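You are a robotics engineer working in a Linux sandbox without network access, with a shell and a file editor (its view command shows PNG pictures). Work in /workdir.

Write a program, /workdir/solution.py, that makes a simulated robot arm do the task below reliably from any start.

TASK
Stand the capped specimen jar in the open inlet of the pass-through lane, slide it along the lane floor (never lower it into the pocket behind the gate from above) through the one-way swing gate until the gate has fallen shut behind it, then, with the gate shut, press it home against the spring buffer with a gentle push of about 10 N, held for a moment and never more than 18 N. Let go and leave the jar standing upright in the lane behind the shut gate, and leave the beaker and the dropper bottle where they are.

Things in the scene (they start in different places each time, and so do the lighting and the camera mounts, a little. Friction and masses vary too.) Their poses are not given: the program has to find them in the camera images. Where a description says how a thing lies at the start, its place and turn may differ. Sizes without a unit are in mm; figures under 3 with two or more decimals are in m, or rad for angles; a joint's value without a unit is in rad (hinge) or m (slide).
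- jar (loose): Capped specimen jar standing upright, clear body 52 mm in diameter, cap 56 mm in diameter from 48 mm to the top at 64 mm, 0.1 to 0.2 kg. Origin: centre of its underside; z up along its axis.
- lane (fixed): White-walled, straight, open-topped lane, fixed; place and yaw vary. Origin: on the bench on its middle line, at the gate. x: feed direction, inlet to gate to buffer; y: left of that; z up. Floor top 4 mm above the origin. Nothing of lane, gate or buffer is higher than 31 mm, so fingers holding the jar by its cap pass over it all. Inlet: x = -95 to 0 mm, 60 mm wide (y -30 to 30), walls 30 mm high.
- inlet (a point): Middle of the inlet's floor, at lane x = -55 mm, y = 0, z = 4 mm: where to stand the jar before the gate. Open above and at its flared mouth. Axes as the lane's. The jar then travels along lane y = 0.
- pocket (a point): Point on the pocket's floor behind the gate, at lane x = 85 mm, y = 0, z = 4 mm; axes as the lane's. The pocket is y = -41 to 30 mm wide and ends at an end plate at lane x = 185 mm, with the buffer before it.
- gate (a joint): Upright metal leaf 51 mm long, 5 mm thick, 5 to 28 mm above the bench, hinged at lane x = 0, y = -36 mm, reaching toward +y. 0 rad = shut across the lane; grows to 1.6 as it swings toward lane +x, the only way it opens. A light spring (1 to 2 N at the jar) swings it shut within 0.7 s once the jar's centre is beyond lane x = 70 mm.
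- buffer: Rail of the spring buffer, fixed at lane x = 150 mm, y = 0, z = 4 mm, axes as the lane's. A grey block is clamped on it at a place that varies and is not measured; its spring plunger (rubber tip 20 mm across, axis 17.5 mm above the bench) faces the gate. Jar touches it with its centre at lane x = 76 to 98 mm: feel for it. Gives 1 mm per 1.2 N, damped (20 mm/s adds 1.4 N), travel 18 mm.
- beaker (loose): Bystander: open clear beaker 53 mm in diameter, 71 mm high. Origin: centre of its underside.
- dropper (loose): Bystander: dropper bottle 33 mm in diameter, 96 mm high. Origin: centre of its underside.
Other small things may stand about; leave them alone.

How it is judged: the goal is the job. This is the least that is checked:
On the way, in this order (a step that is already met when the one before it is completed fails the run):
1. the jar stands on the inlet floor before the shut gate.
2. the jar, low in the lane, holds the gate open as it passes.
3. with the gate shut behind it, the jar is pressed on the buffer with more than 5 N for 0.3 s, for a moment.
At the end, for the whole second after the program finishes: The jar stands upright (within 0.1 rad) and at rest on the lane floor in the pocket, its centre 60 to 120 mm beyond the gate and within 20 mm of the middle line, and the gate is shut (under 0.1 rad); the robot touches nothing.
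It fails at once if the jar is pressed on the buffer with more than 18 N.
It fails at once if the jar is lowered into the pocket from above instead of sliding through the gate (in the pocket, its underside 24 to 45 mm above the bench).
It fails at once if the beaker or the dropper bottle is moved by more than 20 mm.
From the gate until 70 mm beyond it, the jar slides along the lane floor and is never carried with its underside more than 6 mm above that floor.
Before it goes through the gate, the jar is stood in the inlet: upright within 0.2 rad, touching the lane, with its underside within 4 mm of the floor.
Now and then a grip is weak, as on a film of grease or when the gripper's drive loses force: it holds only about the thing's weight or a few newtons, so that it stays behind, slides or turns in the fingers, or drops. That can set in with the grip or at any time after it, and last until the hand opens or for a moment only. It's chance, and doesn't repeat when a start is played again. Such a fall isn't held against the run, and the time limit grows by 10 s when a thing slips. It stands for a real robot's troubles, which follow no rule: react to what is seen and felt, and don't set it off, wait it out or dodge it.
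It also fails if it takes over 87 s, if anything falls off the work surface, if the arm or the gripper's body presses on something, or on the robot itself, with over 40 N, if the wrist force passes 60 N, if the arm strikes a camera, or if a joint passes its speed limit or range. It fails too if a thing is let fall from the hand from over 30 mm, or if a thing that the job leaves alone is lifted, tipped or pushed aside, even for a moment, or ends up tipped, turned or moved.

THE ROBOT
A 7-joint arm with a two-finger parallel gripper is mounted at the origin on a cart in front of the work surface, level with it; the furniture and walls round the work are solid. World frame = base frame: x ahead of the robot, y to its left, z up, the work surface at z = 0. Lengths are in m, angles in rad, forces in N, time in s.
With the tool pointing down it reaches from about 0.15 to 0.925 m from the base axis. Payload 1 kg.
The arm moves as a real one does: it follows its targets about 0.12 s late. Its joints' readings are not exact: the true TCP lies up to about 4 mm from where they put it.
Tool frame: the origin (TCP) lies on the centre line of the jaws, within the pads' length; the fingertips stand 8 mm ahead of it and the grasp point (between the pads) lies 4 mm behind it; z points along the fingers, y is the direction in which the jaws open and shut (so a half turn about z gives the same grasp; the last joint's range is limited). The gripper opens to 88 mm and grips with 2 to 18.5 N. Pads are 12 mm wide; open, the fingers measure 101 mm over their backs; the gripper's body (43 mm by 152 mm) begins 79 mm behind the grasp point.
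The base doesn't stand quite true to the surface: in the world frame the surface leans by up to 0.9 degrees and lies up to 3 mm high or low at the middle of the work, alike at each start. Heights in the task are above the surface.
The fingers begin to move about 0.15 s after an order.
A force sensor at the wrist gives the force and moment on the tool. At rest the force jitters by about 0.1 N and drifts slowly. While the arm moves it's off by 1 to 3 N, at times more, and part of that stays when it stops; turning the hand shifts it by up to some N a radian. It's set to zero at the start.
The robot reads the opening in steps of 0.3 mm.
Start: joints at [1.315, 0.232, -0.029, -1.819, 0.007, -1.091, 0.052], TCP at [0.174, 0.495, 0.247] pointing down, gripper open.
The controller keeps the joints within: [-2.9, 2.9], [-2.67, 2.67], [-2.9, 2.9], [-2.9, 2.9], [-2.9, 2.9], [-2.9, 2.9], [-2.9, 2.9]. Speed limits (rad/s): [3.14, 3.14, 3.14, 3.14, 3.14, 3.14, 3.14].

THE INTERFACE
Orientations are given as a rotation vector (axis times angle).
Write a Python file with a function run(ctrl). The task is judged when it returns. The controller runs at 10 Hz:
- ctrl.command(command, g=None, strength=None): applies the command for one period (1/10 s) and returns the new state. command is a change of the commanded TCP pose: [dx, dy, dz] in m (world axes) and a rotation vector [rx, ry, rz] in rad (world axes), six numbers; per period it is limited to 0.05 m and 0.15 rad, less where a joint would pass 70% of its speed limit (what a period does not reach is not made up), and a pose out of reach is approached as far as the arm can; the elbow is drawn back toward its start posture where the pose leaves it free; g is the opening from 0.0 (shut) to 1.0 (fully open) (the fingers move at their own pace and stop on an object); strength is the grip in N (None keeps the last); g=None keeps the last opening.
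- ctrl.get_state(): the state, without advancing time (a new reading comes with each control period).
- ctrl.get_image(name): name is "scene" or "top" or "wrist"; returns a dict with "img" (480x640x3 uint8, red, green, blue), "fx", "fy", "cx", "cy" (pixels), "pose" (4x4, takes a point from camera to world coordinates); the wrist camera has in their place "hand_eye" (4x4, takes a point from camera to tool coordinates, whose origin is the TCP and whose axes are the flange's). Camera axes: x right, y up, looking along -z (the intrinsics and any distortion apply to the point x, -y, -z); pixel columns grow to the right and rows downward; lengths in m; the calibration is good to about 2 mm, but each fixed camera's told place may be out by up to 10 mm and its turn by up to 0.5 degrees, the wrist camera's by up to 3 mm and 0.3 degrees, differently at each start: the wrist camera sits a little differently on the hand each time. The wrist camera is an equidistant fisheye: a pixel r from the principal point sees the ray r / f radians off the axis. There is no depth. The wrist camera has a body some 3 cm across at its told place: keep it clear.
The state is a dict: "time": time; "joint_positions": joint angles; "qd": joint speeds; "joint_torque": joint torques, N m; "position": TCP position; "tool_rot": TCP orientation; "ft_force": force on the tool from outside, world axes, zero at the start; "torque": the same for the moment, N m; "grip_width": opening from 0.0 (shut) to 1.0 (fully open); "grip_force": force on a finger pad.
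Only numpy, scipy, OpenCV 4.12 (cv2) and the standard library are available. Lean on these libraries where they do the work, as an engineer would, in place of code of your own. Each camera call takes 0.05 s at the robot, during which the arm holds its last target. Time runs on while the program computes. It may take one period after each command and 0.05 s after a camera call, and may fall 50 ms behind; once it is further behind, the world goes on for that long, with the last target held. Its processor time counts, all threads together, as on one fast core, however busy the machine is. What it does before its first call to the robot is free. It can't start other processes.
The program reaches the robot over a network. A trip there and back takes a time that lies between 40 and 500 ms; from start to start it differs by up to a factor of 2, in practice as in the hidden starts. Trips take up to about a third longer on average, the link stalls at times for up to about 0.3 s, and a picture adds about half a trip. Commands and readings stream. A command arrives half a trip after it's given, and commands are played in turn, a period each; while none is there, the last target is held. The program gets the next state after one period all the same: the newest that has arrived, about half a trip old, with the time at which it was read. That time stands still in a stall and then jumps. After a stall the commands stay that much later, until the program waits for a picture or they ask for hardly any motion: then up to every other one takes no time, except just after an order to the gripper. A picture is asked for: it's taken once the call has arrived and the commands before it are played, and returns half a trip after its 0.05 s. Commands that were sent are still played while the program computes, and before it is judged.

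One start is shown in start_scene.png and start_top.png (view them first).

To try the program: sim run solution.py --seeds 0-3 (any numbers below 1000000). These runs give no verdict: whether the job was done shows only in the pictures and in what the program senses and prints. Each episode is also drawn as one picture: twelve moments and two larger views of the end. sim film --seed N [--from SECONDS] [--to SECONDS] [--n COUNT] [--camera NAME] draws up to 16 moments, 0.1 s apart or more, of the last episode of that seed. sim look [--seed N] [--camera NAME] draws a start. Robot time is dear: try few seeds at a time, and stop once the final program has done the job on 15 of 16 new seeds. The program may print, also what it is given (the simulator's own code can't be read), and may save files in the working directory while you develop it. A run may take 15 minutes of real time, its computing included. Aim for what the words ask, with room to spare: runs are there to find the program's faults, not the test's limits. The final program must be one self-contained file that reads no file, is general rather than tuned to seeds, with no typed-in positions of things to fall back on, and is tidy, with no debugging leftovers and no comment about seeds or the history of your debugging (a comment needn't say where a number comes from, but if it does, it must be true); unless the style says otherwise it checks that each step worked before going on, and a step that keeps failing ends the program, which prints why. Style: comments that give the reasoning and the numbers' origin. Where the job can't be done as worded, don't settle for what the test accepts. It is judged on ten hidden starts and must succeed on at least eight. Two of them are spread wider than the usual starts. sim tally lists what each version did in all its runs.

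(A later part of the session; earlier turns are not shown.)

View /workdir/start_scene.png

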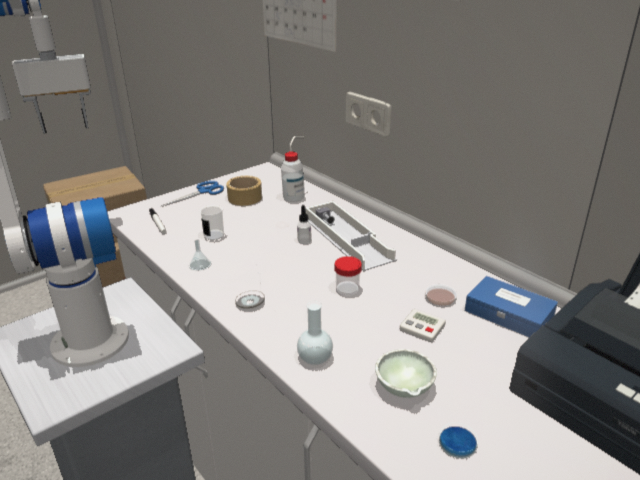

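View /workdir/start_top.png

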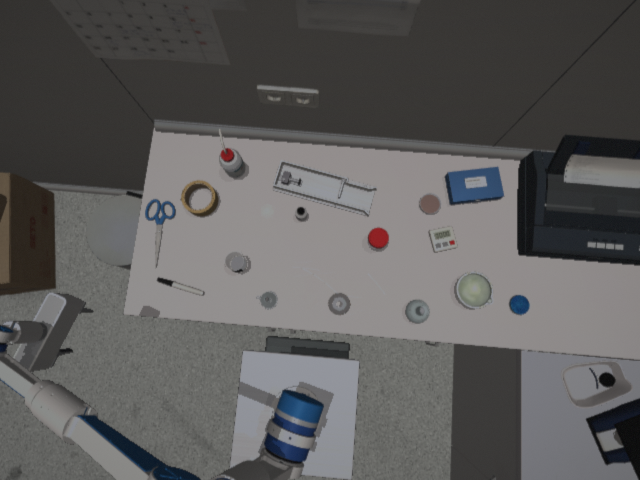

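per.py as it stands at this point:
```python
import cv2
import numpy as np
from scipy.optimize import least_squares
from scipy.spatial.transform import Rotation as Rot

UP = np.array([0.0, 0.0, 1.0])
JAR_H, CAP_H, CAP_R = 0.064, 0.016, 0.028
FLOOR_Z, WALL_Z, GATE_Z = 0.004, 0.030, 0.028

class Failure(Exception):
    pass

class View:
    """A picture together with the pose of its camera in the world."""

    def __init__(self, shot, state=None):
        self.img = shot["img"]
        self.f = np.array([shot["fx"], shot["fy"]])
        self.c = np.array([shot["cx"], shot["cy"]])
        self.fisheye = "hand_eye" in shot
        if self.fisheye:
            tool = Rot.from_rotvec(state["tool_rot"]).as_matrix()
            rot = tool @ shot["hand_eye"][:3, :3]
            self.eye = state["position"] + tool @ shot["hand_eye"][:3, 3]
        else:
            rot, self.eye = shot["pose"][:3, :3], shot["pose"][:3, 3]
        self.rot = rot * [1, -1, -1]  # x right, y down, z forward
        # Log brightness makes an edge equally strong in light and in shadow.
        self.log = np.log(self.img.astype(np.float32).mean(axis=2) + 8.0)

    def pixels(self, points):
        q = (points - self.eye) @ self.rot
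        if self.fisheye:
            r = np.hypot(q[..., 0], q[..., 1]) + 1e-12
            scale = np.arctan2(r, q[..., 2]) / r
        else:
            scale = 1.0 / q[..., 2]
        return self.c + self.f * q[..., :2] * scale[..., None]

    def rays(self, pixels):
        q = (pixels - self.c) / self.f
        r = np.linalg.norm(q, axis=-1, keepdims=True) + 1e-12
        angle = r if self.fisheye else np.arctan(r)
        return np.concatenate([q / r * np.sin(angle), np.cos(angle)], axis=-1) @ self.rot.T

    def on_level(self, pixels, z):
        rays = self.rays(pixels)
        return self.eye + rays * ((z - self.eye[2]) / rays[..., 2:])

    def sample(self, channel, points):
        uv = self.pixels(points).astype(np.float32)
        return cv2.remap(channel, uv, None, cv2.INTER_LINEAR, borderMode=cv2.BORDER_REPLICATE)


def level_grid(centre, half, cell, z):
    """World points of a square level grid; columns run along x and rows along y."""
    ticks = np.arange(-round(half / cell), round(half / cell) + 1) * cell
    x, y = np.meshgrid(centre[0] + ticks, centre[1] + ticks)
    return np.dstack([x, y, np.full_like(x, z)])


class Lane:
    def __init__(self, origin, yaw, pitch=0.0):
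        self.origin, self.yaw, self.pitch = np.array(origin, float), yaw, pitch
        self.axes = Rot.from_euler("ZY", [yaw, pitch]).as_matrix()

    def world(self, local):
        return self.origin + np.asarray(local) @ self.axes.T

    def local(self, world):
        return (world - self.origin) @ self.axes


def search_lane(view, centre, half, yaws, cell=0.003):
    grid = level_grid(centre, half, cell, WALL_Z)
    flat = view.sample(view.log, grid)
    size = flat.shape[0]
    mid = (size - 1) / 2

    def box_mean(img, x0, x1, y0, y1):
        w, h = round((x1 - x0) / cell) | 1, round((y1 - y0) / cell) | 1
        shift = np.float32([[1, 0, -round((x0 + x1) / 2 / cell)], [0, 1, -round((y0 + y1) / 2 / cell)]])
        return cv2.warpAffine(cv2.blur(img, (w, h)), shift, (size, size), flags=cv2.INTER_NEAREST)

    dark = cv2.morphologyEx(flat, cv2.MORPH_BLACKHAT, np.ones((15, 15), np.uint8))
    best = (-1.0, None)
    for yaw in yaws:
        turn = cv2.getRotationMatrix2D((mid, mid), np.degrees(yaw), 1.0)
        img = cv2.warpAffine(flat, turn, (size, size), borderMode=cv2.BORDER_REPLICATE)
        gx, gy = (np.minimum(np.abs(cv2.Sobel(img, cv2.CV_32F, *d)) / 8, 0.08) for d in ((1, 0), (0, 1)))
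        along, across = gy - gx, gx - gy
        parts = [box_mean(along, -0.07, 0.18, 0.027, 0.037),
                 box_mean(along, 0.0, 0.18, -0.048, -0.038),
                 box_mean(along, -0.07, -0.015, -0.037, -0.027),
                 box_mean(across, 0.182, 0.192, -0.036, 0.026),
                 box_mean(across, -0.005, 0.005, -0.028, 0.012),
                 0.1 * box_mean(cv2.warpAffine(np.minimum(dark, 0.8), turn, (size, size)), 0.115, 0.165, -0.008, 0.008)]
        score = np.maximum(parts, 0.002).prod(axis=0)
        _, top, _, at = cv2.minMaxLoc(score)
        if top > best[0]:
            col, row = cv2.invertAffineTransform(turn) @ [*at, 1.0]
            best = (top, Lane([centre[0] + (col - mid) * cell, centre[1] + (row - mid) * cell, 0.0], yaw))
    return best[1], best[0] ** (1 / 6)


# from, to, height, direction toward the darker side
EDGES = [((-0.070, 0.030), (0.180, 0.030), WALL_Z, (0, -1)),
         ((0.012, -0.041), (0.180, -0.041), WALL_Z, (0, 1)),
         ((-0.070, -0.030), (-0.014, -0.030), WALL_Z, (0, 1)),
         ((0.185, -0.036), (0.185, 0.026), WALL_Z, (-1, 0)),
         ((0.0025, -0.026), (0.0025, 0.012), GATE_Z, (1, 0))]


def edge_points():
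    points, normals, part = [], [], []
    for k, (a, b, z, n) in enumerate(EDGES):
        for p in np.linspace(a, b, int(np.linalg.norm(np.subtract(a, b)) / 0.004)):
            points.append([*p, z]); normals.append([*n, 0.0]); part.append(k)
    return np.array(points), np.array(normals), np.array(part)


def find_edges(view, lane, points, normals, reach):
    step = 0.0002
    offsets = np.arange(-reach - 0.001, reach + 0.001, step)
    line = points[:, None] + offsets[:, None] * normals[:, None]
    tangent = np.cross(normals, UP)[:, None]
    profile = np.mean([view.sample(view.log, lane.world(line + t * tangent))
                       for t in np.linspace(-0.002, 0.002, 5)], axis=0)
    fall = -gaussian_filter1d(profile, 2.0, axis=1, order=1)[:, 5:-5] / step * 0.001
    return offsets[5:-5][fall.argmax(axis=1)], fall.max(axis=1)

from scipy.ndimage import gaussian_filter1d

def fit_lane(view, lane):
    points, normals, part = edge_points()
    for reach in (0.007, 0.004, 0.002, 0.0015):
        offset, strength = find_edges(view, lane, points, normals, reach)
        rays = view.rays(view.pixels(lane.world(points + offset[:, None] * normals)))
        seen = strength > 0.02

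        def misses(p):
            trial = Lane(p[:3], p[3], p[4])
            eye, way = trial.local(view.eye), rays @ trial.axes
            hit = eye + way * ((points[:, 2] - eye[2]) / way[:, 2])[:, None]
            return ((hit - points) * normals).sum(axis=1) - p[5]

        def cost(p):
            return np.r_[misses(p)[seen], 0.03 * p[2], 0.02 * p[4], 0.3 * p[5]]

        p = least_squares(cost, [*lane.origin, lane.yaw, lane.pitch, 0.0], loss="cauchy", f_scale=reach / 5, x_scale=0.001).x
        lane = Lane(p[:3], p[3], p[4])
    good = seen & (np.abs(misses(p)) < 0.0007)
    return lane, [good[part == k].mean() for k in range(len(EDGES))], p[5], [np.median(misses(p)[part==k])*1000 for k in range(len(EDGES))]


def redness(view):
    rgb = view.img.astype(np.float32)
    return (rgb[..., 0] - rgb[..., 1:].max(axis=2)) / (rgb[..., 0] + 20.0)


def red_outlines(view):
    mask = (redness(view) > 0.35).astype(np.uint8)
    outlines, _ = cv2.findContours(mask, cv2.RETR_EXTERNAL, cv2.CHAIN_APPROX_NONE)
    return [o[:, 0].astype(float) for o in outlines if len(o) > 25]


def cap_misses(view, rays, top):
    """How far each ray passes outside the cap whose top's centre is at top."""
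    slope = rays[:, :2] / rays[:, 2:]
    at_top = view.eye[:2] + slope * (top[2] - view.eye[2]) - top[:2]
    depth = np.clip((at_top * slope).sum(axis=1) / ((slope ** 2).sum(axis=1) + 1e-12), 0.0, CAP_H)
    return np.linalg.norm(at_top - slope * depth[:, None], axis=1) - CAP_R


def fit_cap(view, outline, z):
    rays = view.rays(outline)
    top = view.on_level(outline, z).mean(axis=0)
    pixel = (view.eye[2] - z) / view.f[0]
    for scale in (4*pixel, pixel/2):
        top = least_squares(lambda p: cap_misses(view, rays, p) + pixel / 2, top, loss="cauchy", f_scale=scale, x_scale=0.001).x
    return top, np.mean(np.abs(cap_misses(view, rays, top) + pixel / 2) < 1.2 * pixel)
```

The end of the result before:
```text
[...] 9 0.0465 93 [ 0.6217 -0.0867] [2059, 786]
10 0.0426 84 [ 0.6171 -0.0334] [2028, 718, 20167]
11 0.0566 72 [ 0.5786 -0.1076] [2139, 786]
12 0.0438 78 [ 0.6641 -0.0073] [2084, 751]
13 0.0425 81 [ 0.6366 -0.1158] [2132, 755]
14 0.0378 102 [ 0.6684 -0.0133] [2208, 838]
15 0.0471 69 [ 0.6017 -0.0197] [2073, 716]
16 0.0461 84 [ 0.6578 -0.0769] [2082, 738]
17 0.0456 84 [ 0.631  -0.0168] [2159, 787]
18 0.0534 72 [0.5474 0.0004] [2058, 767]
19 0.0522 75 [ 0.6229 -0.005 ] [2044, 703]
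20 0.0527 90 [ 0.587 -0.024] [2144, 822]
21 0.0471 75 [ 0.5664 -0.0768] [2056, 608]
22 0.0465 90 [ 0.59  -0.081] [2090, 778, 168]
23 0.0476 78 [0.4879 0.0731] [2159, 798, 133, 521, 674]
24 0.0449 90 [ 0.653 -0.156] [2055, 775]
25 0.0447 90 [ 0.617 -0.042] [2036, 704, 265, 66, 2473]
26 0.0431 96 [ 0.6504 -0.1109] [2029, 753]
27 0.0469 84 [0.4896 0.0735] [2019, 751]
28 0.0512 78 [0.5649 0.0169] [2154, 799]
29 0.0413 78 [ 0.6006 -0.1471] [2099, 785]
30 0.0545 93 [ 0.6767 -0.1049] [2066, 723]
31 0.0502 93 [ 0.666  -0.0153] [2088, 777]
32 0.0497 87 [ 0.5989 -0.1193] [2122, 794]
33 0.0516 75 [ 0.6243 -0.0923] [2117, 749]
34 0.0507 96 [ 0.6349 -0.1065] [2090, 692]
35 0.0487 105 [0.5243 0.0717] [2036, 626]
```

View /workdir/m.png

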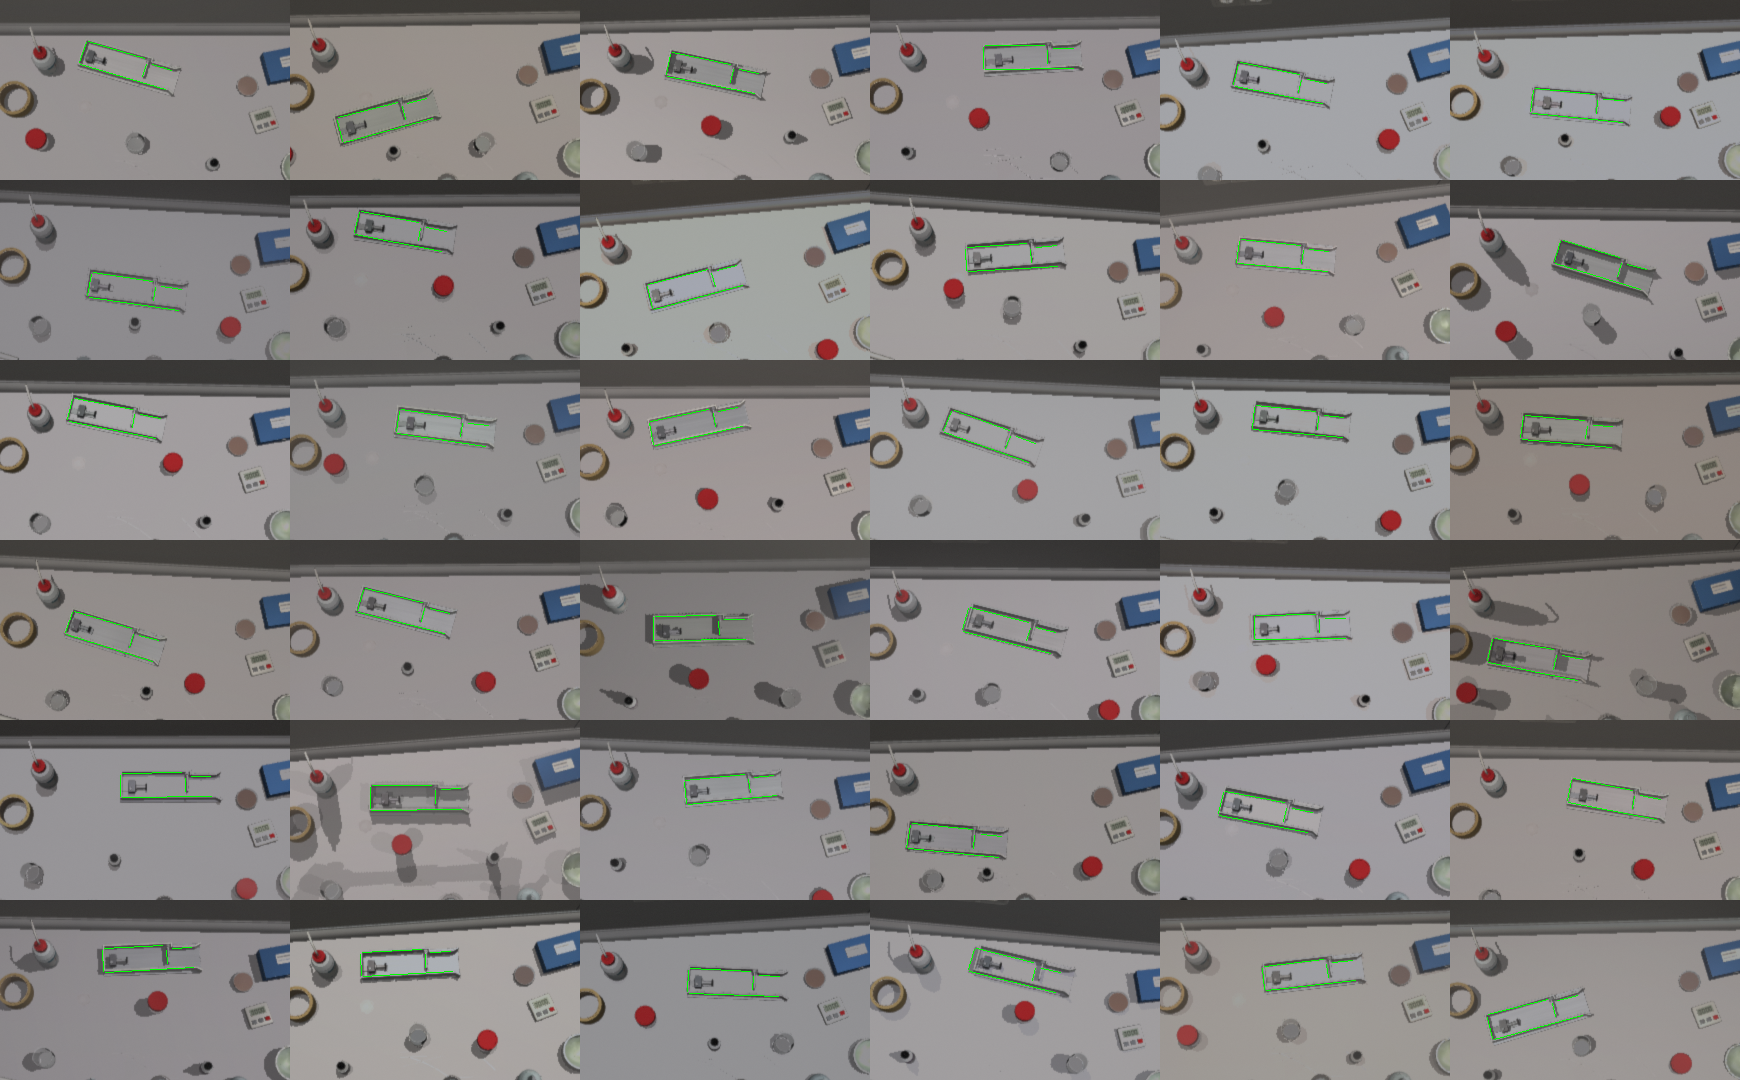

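```bash
cd /workdir; cat > solution.py <<'E'
"""Feed the specimen jar through the lane's swing gate and press it home on the buffer."""
import cv2
import numpy as np
from scipy.ndimage import gaussian_filter1d
from scipy.optimize import least_squares
from scipy.spatial.transform import Rotation as Rot

UP = np.array([0.0, 0.0, 1.0])
PERIOD = 0.1
JAR_H, CAP_H, CAP_R = 0.064, 0.016, 0.028
FLOOR_Z, WALL_Z, GATE_Z = 0.004, 0.030, 0.028
INLET_X = -0.055
TILT = np.radians(15)
STROKE = 0.088
GRIP = 18.5
OPENING = 0.076 / STROKE
TRAVEL_Z = 0.21
SPRING = 1200.0
PRESS = 10.0


class Failure(Exception):
    pass


class Retry(Exception):
    pass

#PERCEPTION


def hand_rotation(heading):
    return Rot.from_euler("ZYX", [heading, -TILT, np.pi])


def wrap(a):
    return (a + np.pi) % (2 * np.pi) - np.pi


class Arm:
    def __init__(self, ctrl):
        self.ctrl = ctrl
        self.state = ctrl.get_state()
        self.target = np.array(self.state["position"])
        self.rot = Rot.from_rotvec(self.state["tool_rot"])
        self.opening = 1.0

    @property
    def position(self):
        return np.asarray(self.state["position"])

    @property
    def force(self):
        return np.asarray(self.state["ft_force"])

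    @property
    def width(self):
        return self.state["grip_width"] * STROKE

    def step(self, shift=(0, 0, 0), turn=(0, 0, 0)):
        self.state = self.ctrl.command(np.r_[shift, turn].astype(float), g=self.opening, strength=GRIP)
        self.target = self.target + shift
        self.rot = Rot.from_rotvec(turn) * self.rot

    def wait(self, seconds):
        for _ in range(round(seconds / PERIOD)):
            self.step()

    def move(self, goal, rot=None, speed=0.25, watch=None):
        shift = goal - self.target
        turn = np.zeros(3) if rot is None else (rot * self.rot.inv()).as_rotvec()
        length = np.linalg.norm(shift)
        duration = max(1.5 * length / speed, np.sqrt(6 * length / 0.8), 1.5 * np.linalg.norm(turn) / 1.0, 0.2)
        u = np.linspace(0, 1, int(np.ceil(duration / PERIOD)) + 1)
        for share in np.diff(3 * u ** 2 - 2 * u ** 3):
            self.step(shift * share, turn * share)
            if watch:
                watch()

    def settle(self, watch=None):
        still = 0
        for n in range(25):
            before = self.state["time"]
            self.step()
            if watch:
                watch()
            if self.state["time"] > before:
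                still = still + 1 if np.abs(self.state["qd"]).max() < 0.012 else 0
            arrived = np.linalg.norm(self.position - self.target) < 0.002
            if still >= 2 and n >= (5 if arrived else 12):
                return

    def look(self):
        shot = self.ctrl.get_image("wrist")
        self.state = self.ctrl.get_state()
        return View(shot, self.state)

    def rest_force(self):
        readings = []
        for _ in range(3):
            self.step()
            readings.append(self.force)
        return np.mean(readings, axis=0)

    def set_fingers(self, opening):
        self.opening = opening
        self.wait(0.7)
        steady = 0
        for _ in range(25):
            before, then = self.width, self.state["time"]
            self.step()
            if self.state["time"] > then:
                steady = steady + 1 if abs(self.width - before) < 0.0005 else 0
            done = self.state["grip_force"] > 1 if opening == 0 else abs(self.width - opening * STROKE) < 0.003
            if steady >= 2 and done:
                return


class Job:
    def __init__(self, ctrl):
        self.arm = Arm(ctrl)
        self.top = View(ctrl.get_image("top"))
        ctrl.get_image("scene")

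    def say(self, *a):
        print("%5.1f" % self.arm.state["time"], *a)

    def camera_over(self, point, heading, tcp_z):
        out = np.array([np.cos(heading), np.sin(heading)])
        return np.r_[point[:2] - 0.037 * out, tcp_z]

    def survey_lane(self):
        arm = self.arm
        lane, score = search_lane(self.top, (0.5, 0.0), 0.5, np.radians(np.arange(0, 360, 3)))
        radial = np.arctan2(lane.origin[1], lane.origin[0])
        side = min((-np.pi / 2, np.pi / 2), key=lambda s: abs(wrap(lane.yaw + s - radial)))
        above = self.camera_over(lane.world([0.045, 0, 0]), lane.yaw + side, TRAVEL_Z)
        arm.move(above, hand_rotation(lane.yaw + side), speed=0.35)
        arm.settle()
        view = arm.look()
        lane, score = search_lane(view, lane.origin, 0.24, lane.yaw + np.radians(np.arange(-6, 7, 1.5)), 0.002)
        lane, *q = fit_lane(view, lane)
        self.say("lane", lane.origin, np.degrees([lane.yaw, lane.pitch]), np.array(q[0]))
        arm.move(self.camera_over(lane.world([0.045, 0, 0]), lane.yaw + side, 0.12), hand_rotation(lane.yaw + side))
        arm.settle()
        lane, *q = fit_lane(arm.look(), lane)
        self.say("lane", lane.origin, np.degrees([lane.yaw, lane.pitch]), np.array(q[0]))
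        self.lane, self.heading = lane, wrap(lane.yaw + side)

    def travel(self, goal, heading):
        arm = self.arm
        arm.move(np.r_[arm.target[:2], TRAVEL_Z], speed=0.3)
        arm.move(np.r_[goal[:2], TRAVEL_Z], hand_rotation(heading), speed=0.35)
        arm.move(goal, speed=0.3)
        arm.settle()

    def sight_cap(self, near):
        view = self.arm.look()
        outline = min(red_outlines(view), key=lambda o: np.linalg.norm(view.on_level(o, near[2]).mean(axis=0) - near))
        cap, quality = fit_cap(view, outline, near[2])
        self.say("cap", cap, quality, "in hand", self.arm.rot.inv().apply(cap - self.arm.position), self.arm.width, self.arm.state["grip_force"])
        return cap

    def do(self):
        arm = self.arm
        self.survey_lane()
        lane = self.lane
        blobs = [self.top.on_level(o, JAR_H) for o in red_outlines(self.top)]
        blobs = [b for b in blobs if 0.15 < b[:, 0].mean() < 0.9 and abs(b[:, 1].mean()) < 0.7]
        cap = min(blobs, key=lambda b: np.abs(np.linalg.norm(b - b.mean(axis=0), axis=1) - CAP_R).mean()).mean(axis=0)
        arm.opening = OPENING
        heading = self.heading
        self.travel(self.camera_over(cap, heading, 0.12), heading)
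        cap = self.sight_cap(cap)
        hold = cap - 0.008 * UP + 0.006 * arm.rot.apply(UP)
        arm.move(hold + 0.03 * UP)
        arm.move(hold, speed=0.06)
        arm.settle()
        f0 = arm.rest_force()
        arm.set_fingers(0.0)
        self.say("grip", arm.rest_force() - f0)
        cap = self.sight_cap(cap)
        arm.move(arm.target + 0.01 * UP, speed=0.05)
        arm.settle()
        self.say("weight", arm.rest_force() - f0)
        cap = self.sight_cap(cap + 0.01 * UP)
        offset = arm.target - (cap - JAR_H * UP)
        arm.move(np.r_[arm.target[:2], 0.115 + offset[2]])
        arm.move(lane.world([INLET_X, 0, 0.115]) + offset)
        arm.move(lane.world([INLET_X, 0, 0.04]) + offset)
        arm.settle()
        cap = self.sight_cap(lane.world([INLET_X, 0, 0.04 + JAR_H]))
        offset = arm.target - (cap - JAR_H * UP)
        arm.move(lane.world([INLET_X, 0, 0.010]) + offset, speed=0.03)
        arm.settle()
        f0 = arm.rest_force()
        for _ in range(60):
            arm.step(-0.0003 * UP)
            self.say("down", lane.local(arm.target - offset) * 1000, lane.local(arm.position - offset) * 1000, arm.force - f0)
            if (arm.force - f0)[2] > 1.5:
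                break
        z = arm.position[2]
        for _ in range(8):
            arm.step()
            self.say("hold", lane.local(arm.target - offset) * 1000, lane.local(arm.position - offset) * 1000, arm.force - f0)
        arm.move(np.r_[arm.target[:2], z - 0.0003])
        arm.settle()
        while lane.local(arm.target - offset)[0] < 0.074:
            f = (arm.force - f0) @ lane.axes
            arm.step(lane.axes @ [0.002, 0, np.clip((f[2] - 2.0) * 1.5e-5, -1e-4, 2e-4)])
            self.say("slide", lane.local(arm.target - offset) * 1000, lane.local(arm.position - offset) * 1000, f, arm.width)
        arm.settle()
        arm.wait(0.5)
        self.sight_cap(lane.world([0.075, 0, 0.068]))
        for _ in range(70):
            f = (arm.force - f0) @ lane.axes
            arm.step(lane.axes @ [0.0005, 0, np.clip((f[2] - 2.0) * 1.5e-5, -1e-4, 2e-4)])
            self.say("press", lane.local(arm.target - offset) * 1000, lane.local(arm.position - offset) * 1000, f, arm.width)
            if f[0] < -7:
                break
        for _ in range(12):
            arm.step()
            self.say("hold", lane.local(arm.target - offset) * 1000, lane.local(arm.position - offset) * 1000, (arm.force - f0) @ lane.axes, arm.width)
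        self.sight_cap(lane.world([0.09, 0, 0.068]))
        arm.move(arm.target - 0.012 * lane.axes[:, 0], speed=0.02)
        arm.settle()
        arm.set_fingers(OPENING)
        arm.move(arm.target + 0.06 * UP)
        arm.settle()
        self.say(lane.local(self.sight_cap(lane.world([0.085, 0, 0.068]))))


def run(ctrl):
    np.set_printoptions(precision=4, suppress=True, linewidth=170)
    Job(ctrl).do()
E
python3 - <<'E'
p=open('per.py').read()
p=p[p.index('class View'):].replace('from scipy.ndimage import gaussian_filter1d\n','')
p=p[:p.index('def fit_cap')]+'''def fit_cap(view, outline, z):
    rgb = view.img.astype(np.float32)
    chroma = rgb[..., 0] - rgb[..., 1:].mean(axis=2)
    outward = outline - outline.mean(axis=0)
    outward /= np.linalg.norm(outward, axis=1, keepdims=True)
    offsets = np.linspace(-4, 4, 41)
    lines = (outline[:, None] + offsets[:, None] * outward[:, None]).astype(np.float32)
    slope = gaussian_filter1d(cv2.remap(chroma, lines, None, cv2.INTER_LINEAR), 3.0, axis=1, order=1)
    rays = view.rays(outline + offsets[slope.argmin(axis=1), None] * outward)
    top = view.on_level(outline, z).mean(axis=0)
    pixel = (view.eye[2] - z) / view.f[0]
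    for scale in (4 * pixel, pixel / 2):
        top = least_squares(lambda p: cap_misses(view, rays, p), top, loss="cauchy", f_scale=scale, x_scale=0.001).x
    return top, np.mean(np.abs(cap_misses(view, rays, top)) < 1.5 * pixel)
'''
s=open('solution.py').read().replace('#PERCEPTION',p);open('solution.py','w').write(s)
E
cat > rec.txt <<'E'

import pickle as _pk, time as _t
_run = run
class _Rec:
    def __init__(s, c): s.c = c; s.log = []; s.img = []
    def get_state(s): return s.c.get_state()
    def command(s, cmd, g=None, strength=None):
        st = s.c.command(cmd, g=g, strength=strength); s.log.append((np.array(cmd), g, st)); return st
    def get_image(s, n):
        im = s.c.get_image(n); s.img.append((n, im, s.c.get_state())); return im
def run(ctrl):
    r = _Rec(ctrl)
    try: _run(r)
    finally:
        f = 'd/run_%d.pkl' % (_t.time() * 10); print(f)
        _pk.dump((r.log, r.img), open(f, 'wb'))
E
cat > dev.sh <<'E'
cat solution.py rec.txt > dev.py; sim run dev.py --seeds $1
E
bash dev.sh 0
```

```text
seed 0: ran (60.48 s, 0.54 s of it while the program computed)
  peaks (forces smoothed over 0.04 s; joint_speed as a share of its limit): {'wrist_N': 9.12, 'joint_speed': 0.24}
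  printed:
      7.0 lane [ 0.6365 -0.0329 -0.0013] [72.877  -0.1991] [1. 1. 1. 1. 1.]
     10.5 lane [ 0.6364 -0.034  -0.0021] [72.861  -0.7984] [1. 1. 1. 1. 1.]
     16.9 cap [0.437  0.2581 0.0583] 0.977859778597786 in hand [ 0.0113 -0.001   0.0673] 0.07615315478892419 0.0
     22.4 grip [ 0.0486  0.2454 -0.1533]
     22.9 cap [0.4367 0.2574 0.0611] 0.9900497512437811 in hand [ 0.0026  0.0012 -0.0161] 0.05420508397639582 18.49995617140081
     24.1 weight [-0.2561 -0.0636 -1.4788]
     24.7 cap [0.4368 0.2574 0.0713] 0.9925373134328358 in hand [ 0.0026  0.0012 -0.016 ] 0.05420508397639582 18.50011775469028
     30.9 cap [ 0.62   -0.0872  0.101 ] 0.9875311720698254 in hand [ 0.0026  0.0013 -0.0161] 0.05420508397639582 18.49986276223433
     33.4 down [-55.0042   0.       9.7   ] [-54.584   -0.0731  10.3157] [ 0.1435 -0.0628 -0.1243]
     33.5 down [-55.0084   0.       9.4001] [-54.5929  -0.0729  10.3019] [0.0106 0.0339 0.0112]
     33.6 down [-55.0125   0.       9.1001] [-54.5939  -0.0551  10.2626] [ 0.0103 -0.0814 -0.1459]
     33.7 down [-55.0167   0.       8.8001] [-54.5906  -0.0586  10.2409] [-0.0043 -0.1041  0.0026]
     33.8 down [-55.0209   0.       8.5001] [-54.5771  -0.1035  10.2191] [ 0.1739 -0.0871 -0.0472]
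     33.9 down [-55.0251   0.       8.2002] [-54.5548  -0.1604  10.1727] [ 0.1625 -0.1781  0.0488]
     34.0 down [-55.0293   0.       7.9002] [-54.5797  -0.1267   9.7306] [-0.1892 -0.0541  0.1236]
     34.1 down [-55.0334   0.       7.6002] [-54.5907  -0.0972   9.3901] [ 0.0588 -0.1185 -0.1164]
     34.2 down [-55.0376   0.       7.3003] [-54.6028  -0.0844   9.066 ] [ 0.0354 -0.1489 -0.1622]
     34.3 down [-55.0418   0.       7.0003] [-54.6073  -0.083    8.6991] [-0.0497 -0.0187 -0.1241]
     34.4 down [-55.046    0.       6.7003] [-54.6153  -0.0873   8.3701] [-0.1121 -0.2169 -0.1053]
     34.5 down [-55.0502   0.       6.4003] [-54.6075  -0.0835   8.1184] [ 0.1479 -0.0935  0.039 ]
     34.6 down [-55.0543   0.       6.1004] [-54.619   -0.0812   7.7869] [-0.0081 -0.2    -0.0969]
     34.7 down [-55.0585   0.       5.8004] [-54.6266  -0.0824   7.5113] [ 0.1486 -0.0531  0.0022]
     34.8 down [-55.0627   0.       5.5004] [-54.6235  -0.08     7.1887] [ 0.2957  0.0035 -0.082 ]
     34.9 down [-55.0669   0.       5.2005] [-54.6309  -0.0779   6.8842] [ 0.0943  0.0149 -0.0214]
     35.0 down [-55.0711   0.       4.9005] [-54.6319  -0.0829   6.5927] [ 0.2625 -0.1347 -0.2655]
     35.1 down [-55.0752   0.       4.6005] [-54.6364  -0.0776   6.2896] [ 0.4048 -0.0476 -0.2585]
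     35.2 down [-55.0794   0.       4.3006] [-54.6433  -0.0804   5.964 ] [ 0.044  -0.0757 -0.2482]
     35.3 down [-55.0836   0.       4.0006] [-54.6392  -0.0813   5.6901] [-0.2129 -0.019   0.1019]
     35.4 down [-55.0878   0.       3.7006] [-54.6499  -0.0817   5.3889] [ 0.0473 -0.0282 -0.0927]
     35.5 down [-55.092    0.       3.4006] [-54.6548  -0.0848   5.118 ] [ 0.1178 -0.2133 -0.0151]
     35.6 down [-55.0961   0.       3.1007] [-54.6659  -0.0855   4.7894] [ 0.0522 -0.2312 -0.217 ]
     35.7 down [-55.1003   0.       2.8007] [-54.6694  -0.0822   4.4921] [ 0.05   -0.2056 -0.2782]
     35.8 down [-55.1045   0.       2.5007] [-54.6619  -0.0792   4.1858] [ 0.3054  0.0495 -0.1966]
     35.9 down [-55.1087   0.       2.2008] [-54.6727  -0.0856   3.8892] [ 0.0318 -0.3016 -0.2823]
     36.0 down [-55.1129   0.       1.9008] [-54.6834  -0.0749   3.6365] [-0.0072 -0.196  -0.04  ]
     36.1 down [-55.117    0.       1.6008] [-54.6804  -0.0831   3.2899] [ 0.0042 -0.1349 -0.0389]
     36.2 down [-55.1212   0.       1.3008] [-54.6852  -0.0856   2.9911] [ 0.0548 -0.394  -0.121 ]
     36.3 down [-55.1254   0.       1.0009] [-54.7007  -0.0849   2.6658] [ 0.1605 -0.125  -0.0966]
     36.4 down [-55.1296   0.       0.7009] [-54.6922  -0.0869   2.4405] [ 0.1476 -0.129  -0.1532]
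     36.5 down [-55.1338   0.       0.4009] [-54.6934  -0.0818   2.0926] [ 0.1904 -0.1844 -0.1373]
     36.6 down [-55.1379   0.       0.101 ] [-54.6938  -0.0838   1.7933] [ 0.1064 -0.0268 -0.2573]
     36.7 down [-55.1421   0.      -0.199 ] [-54.7046  -0.0814   1.5187] [ 0.0148 -0.0768 -0.0191]
     36.8 down [-55.1463   0.      -0.499 ] [-54.6854  -0.2509   1.3894] [-0.0434 -0.1483  1.2139]
     36.9 down [-55.1505   0.      -0.799 ] [-54.6664  -0.4153   1.3737] [-0.0685  0.0004  2.317 ]
     37.0 hold [-55.1505   0.      -0.799 ] [-54.6411  -0.6197   1.3581] [-0.2538  0.0767  3.978 ]
     37.1 hold [-55.1505   0.      -0.799 ] [-54.6139  -0.792    1.3353] [-0.5175 -0.1368  5.8231]
     37.2 hold [-55.1505   0.      -0.799 ] [-54.5892  -1.008    1.3122] [-0.8033 -0.0925  7.5621]
     37.3 hold [-55.1505   0.      -0.799 ] [-54.555   -1.1793   1.3029] [-1.0288 -0.0921  8.392 ]
     37.4 hold [-55.1505   0.      -0.799 ] [-54.5473  -1.2213   1.303 ] [-1.0049 -0.1367  8.4122]
     37.5 hold [-55.1505   0.      -0.799 ] [-54.5529  -1.2363   1.3003] [-1.0903 -0.0455  8.3161]
     37.6 hold [-55.1505   0.      -0.799 ] [-54.5568  -1.2323   1.2982] [-1.2065 -0.1439  8.4107]
     37.7 hold [-55.1505   0.      -0.799 ] [-54.546   -1.2322   1.2976] [-1.0817 -0.072   8.3658]
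     38.7 slide [-53.1243   0.       1.1285] [-54.6727  -0.6855   1.348 ] [ 0.1153 -0.9099  5.2309] 0.05420508397639582
     38.8 slide [-51.1243   0.       1.1678] [-54.7032  -0.5873   1.3522] [ 0.3048 -0.9024  4.6183] 0.05420508397639582
     38.9 slide [-49.1243   0.       1.1989] [-54.7185  -0.5097   1.3546] [ 0.1652 -0.877   4.0697] 0.05420508397639582
     39.0 slide [-47.1243   0.       1.2266] [-54.7696  -0.2765   1.3591] [-0.0658 -0.7445  3.8522] 0.05420508397639582
     39.1 slide [-45.1243   0.       1.2543] [-54.5772  -0.096    1.3505] [ 0.1547 -0.7325  3.8406] 0.05420508397639582
     39.2 slide [-43.1243   0.       1.2952] [-52.3936   0.3983   1.3165] [-0.5321 -0.392   4.7266] 0.05420508397639582
     39.3 slide [-41.1243   0.       1.3445] [-49.6314   1.1489   1.3259] [-0.7019  0.0962  5.2921] 0.05420508397639582
     39.4 slide [-39.1243   0.       1.3608] [-47.3338   1.4938   1.3224] [-0.6493 -0.1699  3.087 ] 0.05420508397639582
     39.5 slide [-37.1243   0.       1.3672] [-45.1478   1.2023   1.3083] [-0.5244 -0.1527  2.4255] 0.05420508397639582
     39.6 slide [-35.1243   0.       1.3642] [-43.1315   0.8708   1.2911] [-0.4304  0.1661  1.7963] 0.05420508397639582
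     39.7 slide [-33.1243   0.       1.3607] [-41.3132   0.683    1.2767] [ 0.0611 -0.2261  1.7667] 0.05420508397639582
     39.8 slide [-31.1243   0.       1.352 ] [-39.0133   0.5691   1.2582] [-0.1898 -0.4109  1.4244] 0.05420508397639582
     39.9 slide [-29.1243   0.       1.3367] [-37.216    0.5256   1.2491] [-0.5262  0.1582  0.9766] 0.05420508397639582
     40.0 slide [-27.1243   0.       1.32  ] [-35.2477   0.4935   1.2395] [-0.2052 -0.3268  0.8872] 0.05420508397639582
     40.1 slide [-25.1243   0.       1.2899] [-33.2628   0.4528   1.2504] [-0.1412 -0.0732 -0.008 ] 0.05420508397639582
     40.2 slide [-23.1243   0.       1.2571] [-31.4749   0.3663   1.3107] [-0.2421  0.015  -0.1876] 0.05420508397639582
     40.3 slide [-21.1243   0.       1.226 ] [-29.3658   0.1863   1.4635] [ 0.0488 -0.2073 -0.0682] 0.05420508397639582
     40.4 slide [-19.1243   0.       1.189 ] [-28.2437   0.1527   1.5226] [ 0.1561 -0.0754 -0.466 ] 0.05420508397639582
     40.5 slide [-17.1243   0.       1.1548] [-26.5338   0.164    1.5058] [-0.8853 -0.0168 -0.2845] 0.05420508397639582
     40.6 slide [-15.1243   0.       1.1221] [-24.4916   0.1293   1.4919] [-1.2364 -0.1937 -0.1779] 0.05420508397639582
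     40.7 slide [-13.1243   0.       1.0866] [-22.3537   0.071    1.4855] [-0.8196  0.1257 -0.3682] 0.05420508397639582
     40.8 slide [-11.1243   0.       1.0539] [-20.1596  -0.0276   1.5235] [-1.699  -0.2338 -0.1767] 0.05420508397639582
     40.9 slide [-9.1243  0.      1.0196] [-17.8107  -0.0266   1.5164] [-1.5773 -0.0155 -0.2902] 0.05420508397639582
     41.0 slide [-7.1243  0.      0.9872] [-15.7972   0.0381   1.4493] [-1.3647  0.0362 -0.1569] 0.05420508397639582
     41.1 slide [-5.1243  0.      0.9547] [-13.5359   0.1132   1.3733] [-1.4154  0.3272 -0.1683] 0.05420508397639582
     41.2 slide [-3.1243  0.      0.9232] [-11.8159   0.1924   1.2995] [-1.4785  0.655  -0.1009] 0.05420508397639582
     41.3 slide [-1.1243  0.      0.8944] [-10.2026   0.1561   1.3099] [-2.1034  0.5779  0.0807] 0.05420508397639582
     41.4 slide [0.8757 0.     0.8644] [-7.8342  0.1137  1.3095] [-1.866   0.3924 -0.0004] 0.05420508397639582
     41.5 slide [2.8757 0.     0.8362] [-5.6221  0.1004  1.2904] [-1.909   0.7031  0.1229] 0.05420508397639582
     41.6 slide [4.8757 0.     0.81  ] [-3.7107  0.0862  1.2826] [-1.8654  1.0871  0.2479] 0.05420508397639582
     41.7 slide [6.8757 0.     0.7877] [-1.3502  0.0571  1.2872] [-1.9266  1.0038  0.5186] 0.05420508397639582
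     41.8 slide [8.8757 0.     0.7667] [0.5712 0.0422 1.2597] [-1.8985  1.127   0.5966] 0.05420508397639582
     41.9 slide [10.8757  0.      0.7468] [2.6958 0.0517 1.2358] [-2.0622  1.6138  0.6761] 0.05420508397639582
     42.0 slide [12.8757  0.      0.7371] [4.4112 0.0448 1.2282] [-2.4909  1.4581  1.3517] 0.05420508397639582
     42.1 slide [14.8757  0.      0.7275] [ 6.3205 -0.0005  1.2298] [-2.1476  1.5025  1.3591] 0.05420508397639582
     42.2 slide [16.8757  0.      0.7189] [ 8.7408 -0.0477  1.2084] [-2.0364  1.8667  1.4273] 0.05420508397639582
     42.3 slide [18.8757  0.      0.7104] [11.1061 -0.0727  1.169 ] [-1.1758  1.3329  1.4331] 0.05420508397639582
     42.4 slide [20.8757  0.      0.7024] [13.0215 -0.0895  1.1495] [-1.8847  1.4803  1.4635] 0.05420508397639582
     42.5 slide [22.8757  0.      0.6927] [14.6725 -0.0822  1.1285] [-1.5584  1.6645  1.3544] 0.05420508397639582
     42.6 slide [24.8757  0.      0.686 ] [16.8721 -0.0473  1.1038] [-1.7308  1.7814  1.5582] 0.05420508397639582
     42.7 slide [26.8757 -0.      0.6825] [18.7668 -0.0367  1.0942] [-1.4768  1.8311  1.7647] 0.05420508397639582
     42.8 slide [28.8757 -0.      0.6796] [20.7548 -0.0433  1.0794] [-1.5337  1.6469  1.8091] 0.05420508397639582
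     42.9 slide [30.8757 -0.      0.672 ] [22.7878 -0.0615  1.0644] [-0.9574  1.4272  1.4905] 0.05420508397639582
     43.0 slide [32.8757 -0.      0.6574] [24.4854 -0.0676  1.0479] [-0.938   1.7896  1.0239] 0.05420508397639582
     43.1 slide [34.8757  0.      0.6467] [26.8494 -0.0738  1.0307] [-0.8033  1.643   1.286 ] 0.05420508397639582
     43.2 slide [36.8757  0.      0.6358] [28.8383 -0.0666  1.0158] [-0.8226  1.8059  1.2778] 0.05420508397639582
     43.3 slide [38.8757  0.      0.624 ] [30.8159 -0.0636  1.0061] [-1.0186  1.5434  1.2114] 0.05420508397639582
     43.4 slide [40.8757  0.      0.6136] [32.9555 -0.0749  1.0035] [-1.4299  1.2771  1.3046] 0.05420508397639582
     43.5 slide [42.8757  0.      0.5948] [34.6118 -0.0721  0.9861] [-0.9174  1.4941  0.7495] 0.05420508397639582
     43.6 slide [44.8757  0.      0.5786] [36.6008 -0.0675  0.9766] [-0.6773  1.3337  0.9179] 0.05420508397639582
     43.7 slide [46.8757  0.      0.5579] [38.5875 -0.0709  0.9714] [-0.8486  1.3834  0.6252] 0.05420508397639582
     43.8 slide [48.8757 -0.      0.5407] [40.7307 -0.0633  0.9448] [-0.7532  1.3068  0.8522] 0.05420508397639582
     43.9 slide [50.8757 -0.      0.5233] [42.0503 -0.0686  0.9389] [-0.8959  1.2537  0.8381] 0.05420508397639582
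     44.0 slide [52.8757 -0.      0.5035] [44.6178 -0.0593  0.9278] [-0.9228  0.9592  0.6827] 0.05420508397639582
     44.1 slide [54.8757 -0.      0.4838] [46.8366 -0.0491  0.927 ] [-0.8522  1.3264  0.6807] 0.05420508397639582
     44.2 slide [56.8757 -0.      0.4652] [48.8495 -0.0267  0.9182] [-0.3863  1.2001  0.7648] 0.05420508397639582
     44.3 slide [58.8757 -0.      0.446 ] [50.9227 -0.0279  0.8992] [-0.1347  1.2362  0.7204] 0.05420508397639582
     44.4 slide [60.8757 -0.      0.4252] [52.7699 -0.0413  0.8766] [0.0048 1.3292 0.6124] 0.05420508397639582
     44.5 slide [62.8757 -0.      0.3992] [54.8677 -0.0863  0.8832] [-0.3441  1.7491  0.2626] 0.05420508397639582
     44.6 slide [64.8757 -0.      0.3756] [57.3148 -0.0424  0.8658] [0.7048 1.2323 0.4327] 0.05420508397639582
     44.7 slide [66.8757 -0.      0.3557] [59.2233  0.0001  0.8269] [0.0421 1.1232 0.669 ] 0.05420508397639582
     44.8 slide [68.8757  0.      0.3336] [60.9647 -0.0501  0.8272] [0.1007 1.3615 0.5252] 0.05420508397639582
     44.9 slide [70.8757  0.      0.308 ] [62.8311 -0.1165  0.8657] [0.6413 1.4759 0.2959] 0.05420508397639582
     45.0 slide [72.8757  0.      0.2905] [65.1805 -0.102   0.85  ] [0.9521 1.3091 0.8305] 0.05420508397639582
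     45.1 slide [74.8757  0.      0.2764] [66.3476 -0.7404  0.996 ] [0.365  1.2955 1.0631] 0.05420508397639582
     46.7 cap [0.6587 0.0375 0.0629] 0.9925373134328358 in hand [ 0.0026  0.0013 -0.0161] 0.05420508397639582 18.49983162773924
     46.8 press [75.3757  0.      0.2456] [75.2815 -0.1657  0.3578] [-0.1653  0.0003 -0.0561] 0.05420508397639582
     46.9 press [75.8757  0.      0.2138] [75.2703 -0.1248  0.5405] [-0.08    0.0059 -0.1204] 0.05420508397639582
     47.0 press [76.3757  0.      0.1804] [75.2664 -0.1235  0.6155] [ 0.0484 -0.1717 -0.2237] 0.05420508397639582
     47.1 press [76.8757  0.      0.1459] [75.2432 -0.1383  0.6347] [-0.1158 -0.2108 -0.3002] 0.05420508397639582
     47.2 press [77.3757  0.      0.1116] [75.1754 -0.1117  0.6307] [-0.0168 -0.1327 -0.2882] 0.05420508397639582
     47.3 press [77.8757  0.      0.0765] [75.3327 -0.0203  0.5979] [-0.1611 -0.1635 -0.3399] 0.05420508397639582
     47.4 press [78.3757  0.      0.041 ] [75.5895  0.1256  0.5609] [ 0.1394 -0.0588 -0.3645] 0.05420508397639582
     47.5 press [78.8757  0.      0.0078] [76.0939  0.347   0.5544] [-0.035  -0.2599 -0.2159] 0.05420508397639582
     47.6 press [79.3757  0.     -0.0306] [77.136   0.1585  0.8686] [-0.0249 -0.1153 -0.5608] 0.05420508397639582
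     47.7 press [79.8757  0.     -0.067 ] [77.9324 -0.0582  1.1564] [-0.1929  0.0286 -0.4254] 0.05420508397639582
     47.8 press [80.3757  0.     -0.0999] [78.6654 -0.1262  1.0499] [ 0.1155 -0.0251 -0.193 ] 0.05420508397639582
     47.9 press [80.8757  0.     -0.1341] [79.2464 -0.063   0.7318] [-0.0968 -0.2624 -0.2775] 0.05420508397639582
     48.0 press [81.3757  0.     -0.1691] [79.7546 -0.0456  0.5103] [ 0.042  -0.3431 -0.3314] 0.05420508397639582
     48.1 press [81.8757  0.     -0.2016] [80.2888 -0.0489  0.3769] [ 0.1554 -0.2382 -0.1688] 0.05420508397639582
     48.2 press [82.3757  0.     -0.2362] [80.6617 -0.0531  0.3181] [-0.0537 -0.1595 -0.307 ] 0.05420508397639582
     48.3 press [82.8757  0.     -0.2684] [81.2859 -0.0623  0.2503] [-0.0782 -0.2762 -0.1445] 0.05420508397639582
     48.4 press [83.3757  0.     -0.3004] [81.8146 -0.0883  0.2244] [-0.2337 -0.0588 -0.1377] 0.05420508397639582
     48.5 press [83.8757  0.     -0.3348] [82.1594 -0.1052  0.2167] [-0.1405 -0.1944 -0.2926] 0.05420508397639582
     48.6 press [84.3757  0.     -0.3648] [82.7643 -0.1443  0.2069] [-0.2875 -0.0843  0.0023] 0.05420508397639582
     48.7 press [84.8757  0.     -0.3937] [83.2239 -0.1741  0.2028] [-0.3643 -0.2863  0.0719] 0.05420508397639582
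     48.8 press [85.3757  0.     -0.4229] [83.7621 -0.1933  0.1928] [-0.4261 -0.1856  0.053 ] 0.05420508397639582
     48.9 press [85.8757  0.     -0.4501] [84.1636 -0.2217  0.1901] [-0.1562 -0.1306  0.1889] 0.05420508397639582
     49.0 press [86.3757  0.     -0.4754] [84.7457 -0.2469  0.1769] [-0.2608 -0.287   0.3101] 0.05420508397639582
     49.1 press [86.8757  0.     -0.4967] [85.2036 -0.2651  0.1716] [-0.0354 -0.4236  0.5812] 0.05420508397639582
     49.2 press [87.3757  0.     -0.5133] [85.6985 -0.2871  0.1696] [-0.1434 -0.2384  0.8909] 0.05420508397639582
     49.3 press [87.8757  0.     -0.5298] [86.2338 -0.3152  0.1662] [-0.0619  0.1485  0.8994] 0.05420508397639582
     49.4 press [88.3757  0.     -0.5402] [86.6039 -0.3264  0.1583] [ 0.0161 -0.0133  1.3075] 0.05420508397639582
     49.5 press [88.8757  0.     -0.5503] [87.1942 -0.3441  0.1467] [-0.4565 -0.1181  1.3282] 0.05420508397639582
     49.6 press [89.3757  0.     -0.5567] [87.7187 -0.3541  0.1365] [-0.4445 -0.0168  1.5761] 0.05420508397639582
     49.7 press [89.8757  0.     -0.563 ] [88.1829 -0.3608  0.1349] [-0.2476 -0.1522  1.5778] 0.05420508397639582
     49.8 press [90.3757  0.     -0.5626] [88.6731 -0.3732  0.1281] [-0.4313 -0.1434  2.0277] 0.05420508397639582
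     49.9 press [90.8757  0.     -0.5597] [89.1397 -0.3731  0.1215] [-0.4514 -0.2     2.1905] 0.05420508397639582
     50.0 press [91.3757  0.     -0.5579] [89.6495 -0.3686  0.1145] [-0.3324 -0.2768  2.1211] 0.05420508397639582
     50.1 press [91.8757  0.     -0.5513] [90.2662 -0.3745  0.1111] [-0.385  -0.2376  2.4409] 0.05420508397639582
     50.2 press [92.3757  0.     -0.5418] [90.7711 -0.3655  0.0989] [-0.2684 -0.2758  2.6336] 0.05420508397639582
     50.3 press [92.8757  0.     -0.5264] [91.2259 -0.3521  0.0869] [-0.4111 -0.2863  3.023 ] 0.05420508397639582
     50.4 press [93.3757  0.     -0.51  ] [91.7304 -0.3495  0.0871] [-0.5409 -0.0773  3.0973] 0.05420508397639582
     50.5 press [93.8757  0.     -0.4914] [92.231  -0.3361  0.0797] [-0.6706 -0.0568  3.241 ] 0.05420508397639582
     50.6 press [94.3757  0.     -0.4751] [92.6979 -0.3196  0.0747] [-0.6716  0.0038  3.0862] 0.05420508397639582
     50.7 press [94.8757  0.     -0.4542] [93.2463 -0.3004  0.0662] [-0.4483  0.015   3.3944] 0.05420508397639582
     50.7 press [95.3757  0.     -0.4264] [93.2822 -0.3011  0.0699] [-0.5804 -0.0218  3.849 ] 0.05420508397639582
     50.9 press [95.8757  0.     -0.3986] [94.229  -0.2508  0.0592] [-0.5682 -0.0803  3.8533] 0.05420508397639582
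     51.0 press [96.3757  0.     -0.3708] [94.4548 -0.251   0.0607] [-1.0291 -0.1158  3.8559] 0.05420508397639582
     51.1 press [96.8757  0.     -0.3399] [94.5788 -0.2474  0.0479] [-1.0963 -0.1829  4.06  ] 0.05420508397639582
     51.2 press [97.3757  0.     -0.3084] [94.8436 -0.236   0.049 ] [-1.3729 -0.2427  4.0978] 0.05420508397639582
     51.3 press [97.8757  0.     -0.2723] [95.1041 -0.2347  0.043 ] [-1.4901  0.0109  4.4103] 0.05420508397639582
     51.4 press [98.3757  0.     -0.2335] [95.4632 -0.2239  0.0444] [-1.9292 -0.1709  4.5869] 0.05420508397639582
     51.5 press [98.8757  0.     -0.1939] [95.8006 -0.2152  0.0431] [-2.171  -0.0015  4.6358] 0.05420508397639582
     51.6 press [99.3757  0.     -0.1506] [96.1616 -0.2069  0.0435] [-2.5509 -0.0833  4.8893] 0.05420508397639582
     51.7 press [99.8757  0.     -0.1059] [96.5058 -0.2016  0.0488] [-2.9947 -0.1769  4.9767] 0.05420508397639582
     51.8 press [100.3757   0.      -0.0596] [96.9251 -0.1945  0.0444] [-3.4485 -0.1016  5.0908] 0.05420508397639582
     51.9 press [100.8757   0.      -0.0158] [97.3455 -0.1696  0.0431] [-3.7616 -0.2494  4.916 ] 0.05420508397639582
     52.0 press [101.3757   0.       0.0231] [97.6983 -0.163   0.0509] [-4.3456  0.004   4.5938] 0.05420508397639582
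     52.1 press [101.8757   0.       0.0633] [98.1372 -0.1485  0.0534] [-4.6607 -0.1155  4.6853] 0.05420508397639582
     52.2 press [102.3757   0.       0.1029] [98.4921 -0.1277  0.0517] [-5.1719 -0.1623  4.6394] 0.05420508397639582
     52.3 press [102.8757   0.       0.1363] [98.7667 -0.1157  0.0617] [-5.1914 -0.1362  4.2212] 0.05420508397639582
     52.4 press [103.3757   0.       0.1699] [99.029  -0.1044  0.0634] [-5.847  -0.1853  4.2414] 0.05420508397639582
     52.5 press [103.8757   0.       0.2064] [99.2896 -0.0945  0.0655] [-6.1532 -0.2457  4.4378] 0.05420508397639582
     52.6 press [104.3757   0.       0.2435] [99.5137 -0.0785  0.0714] [-6.416  -0.22    4.4708] 0.05420508397639582
     52.7 press [104.8757   0.       0.2818] [99.7585 -0.0794  0.0778] [-6.5231 -0.378   4.5504] 0.05420508397639582
     52.8 press [105.3757   0.       0.3177] [100.0051  -0.0631   0.0707] [-6.6947 -0.3071  4.3967] 0.05420508397639582
     52.9 press [105.8757   0.       0.3575] [100.2623  -0.0526   0.0757] [-7.0283 -0.4426  4.6522] 0.05420508397639582
     53.0 hold [105.8757   0.       0.3575] [100.4913  -0.0477   0.0822] [-7.5921 -0.3241  4.8639] 0.05420508397639582
     53.1 hold [105.8757   0.       0.3575] [100.6724  -0.0423   0.0857] [-7.6255 -0.1141  5.0234] 0.05420508397639582
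     53.2 hold [105.8757   0.       0.3575] [100.979   -0.0298   0.0855] [-8.0788 -0.4686  5.0865] 0.05420508397639582
     53.3 hold [105.8757   0.       0.3575] [101.2007  -0.0262   0.0926] [-8.2208 -0.3426  5.1546] 0.05420508397639582
     53.4 hold [105.8757   0.       0.3575] [101.3541  -0.0288   0.0977] [-8.1234 -0.2111  5.158 ] 0.05420508397639582
     53.5 hold [105.8757   0.       0.3575] [101.3643  -0.0345   0.0951] [-8.1187 -0.3924  5.0937] 0.05420508397639582
     53.6 hold [105.8757   0.       0.3575] [101.3553  -0.04     0.0987] [-8.0584 -0.1496  4.9169] 0.05420508397639582
     53.7 hold [105.8757   0.       0.3575] [101.3483  -0.0496   0.099 ] [-7.8234 -0.1249  4.8839] 0.05420508397639582
     53.8 hold [105.8757   0.       0.3575] [101.3583  -0.0542   0.1067] [-7.7685 -0.0495  4.713 ] 0.05420508397639582
     53.9 hold [105.8757   0.       0.3575] [101.3438  -0.0597   0.0994] [-7.8338 -0.0114  4.6638] 0.05420508397639582
     54.0 hold [105.8757   0.       0.3575] [101.3553  -0.0694   0.1091] [-7.6817  0.067   4.5516] 0.05420508397639582
     54.1 hold [105.8757   0.       0.3575] [101.3477  -0.0785   0.1106] [-7.6462  0.0022  4.563 ] 0.05420508397639582
     54.6 cap [0.6662 0.0623 0.0631] 0.9800498753117207 in hand [ 0.0026  0.0013 -0.0161] 0.05420508397639582 18.50003374934733
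     59.0 cap [0.6634 0.0567 0.0611] 1.0 in hand [-0.0147  0.0005  0.044 ] 0.07615315478892419 0.0
     59.0 [0.0955 0.001  0.0619]
    d/run_17992245517.pkl
seed 0 drawn, picture: /workdir/pics/film_3_0.png
1 run
```

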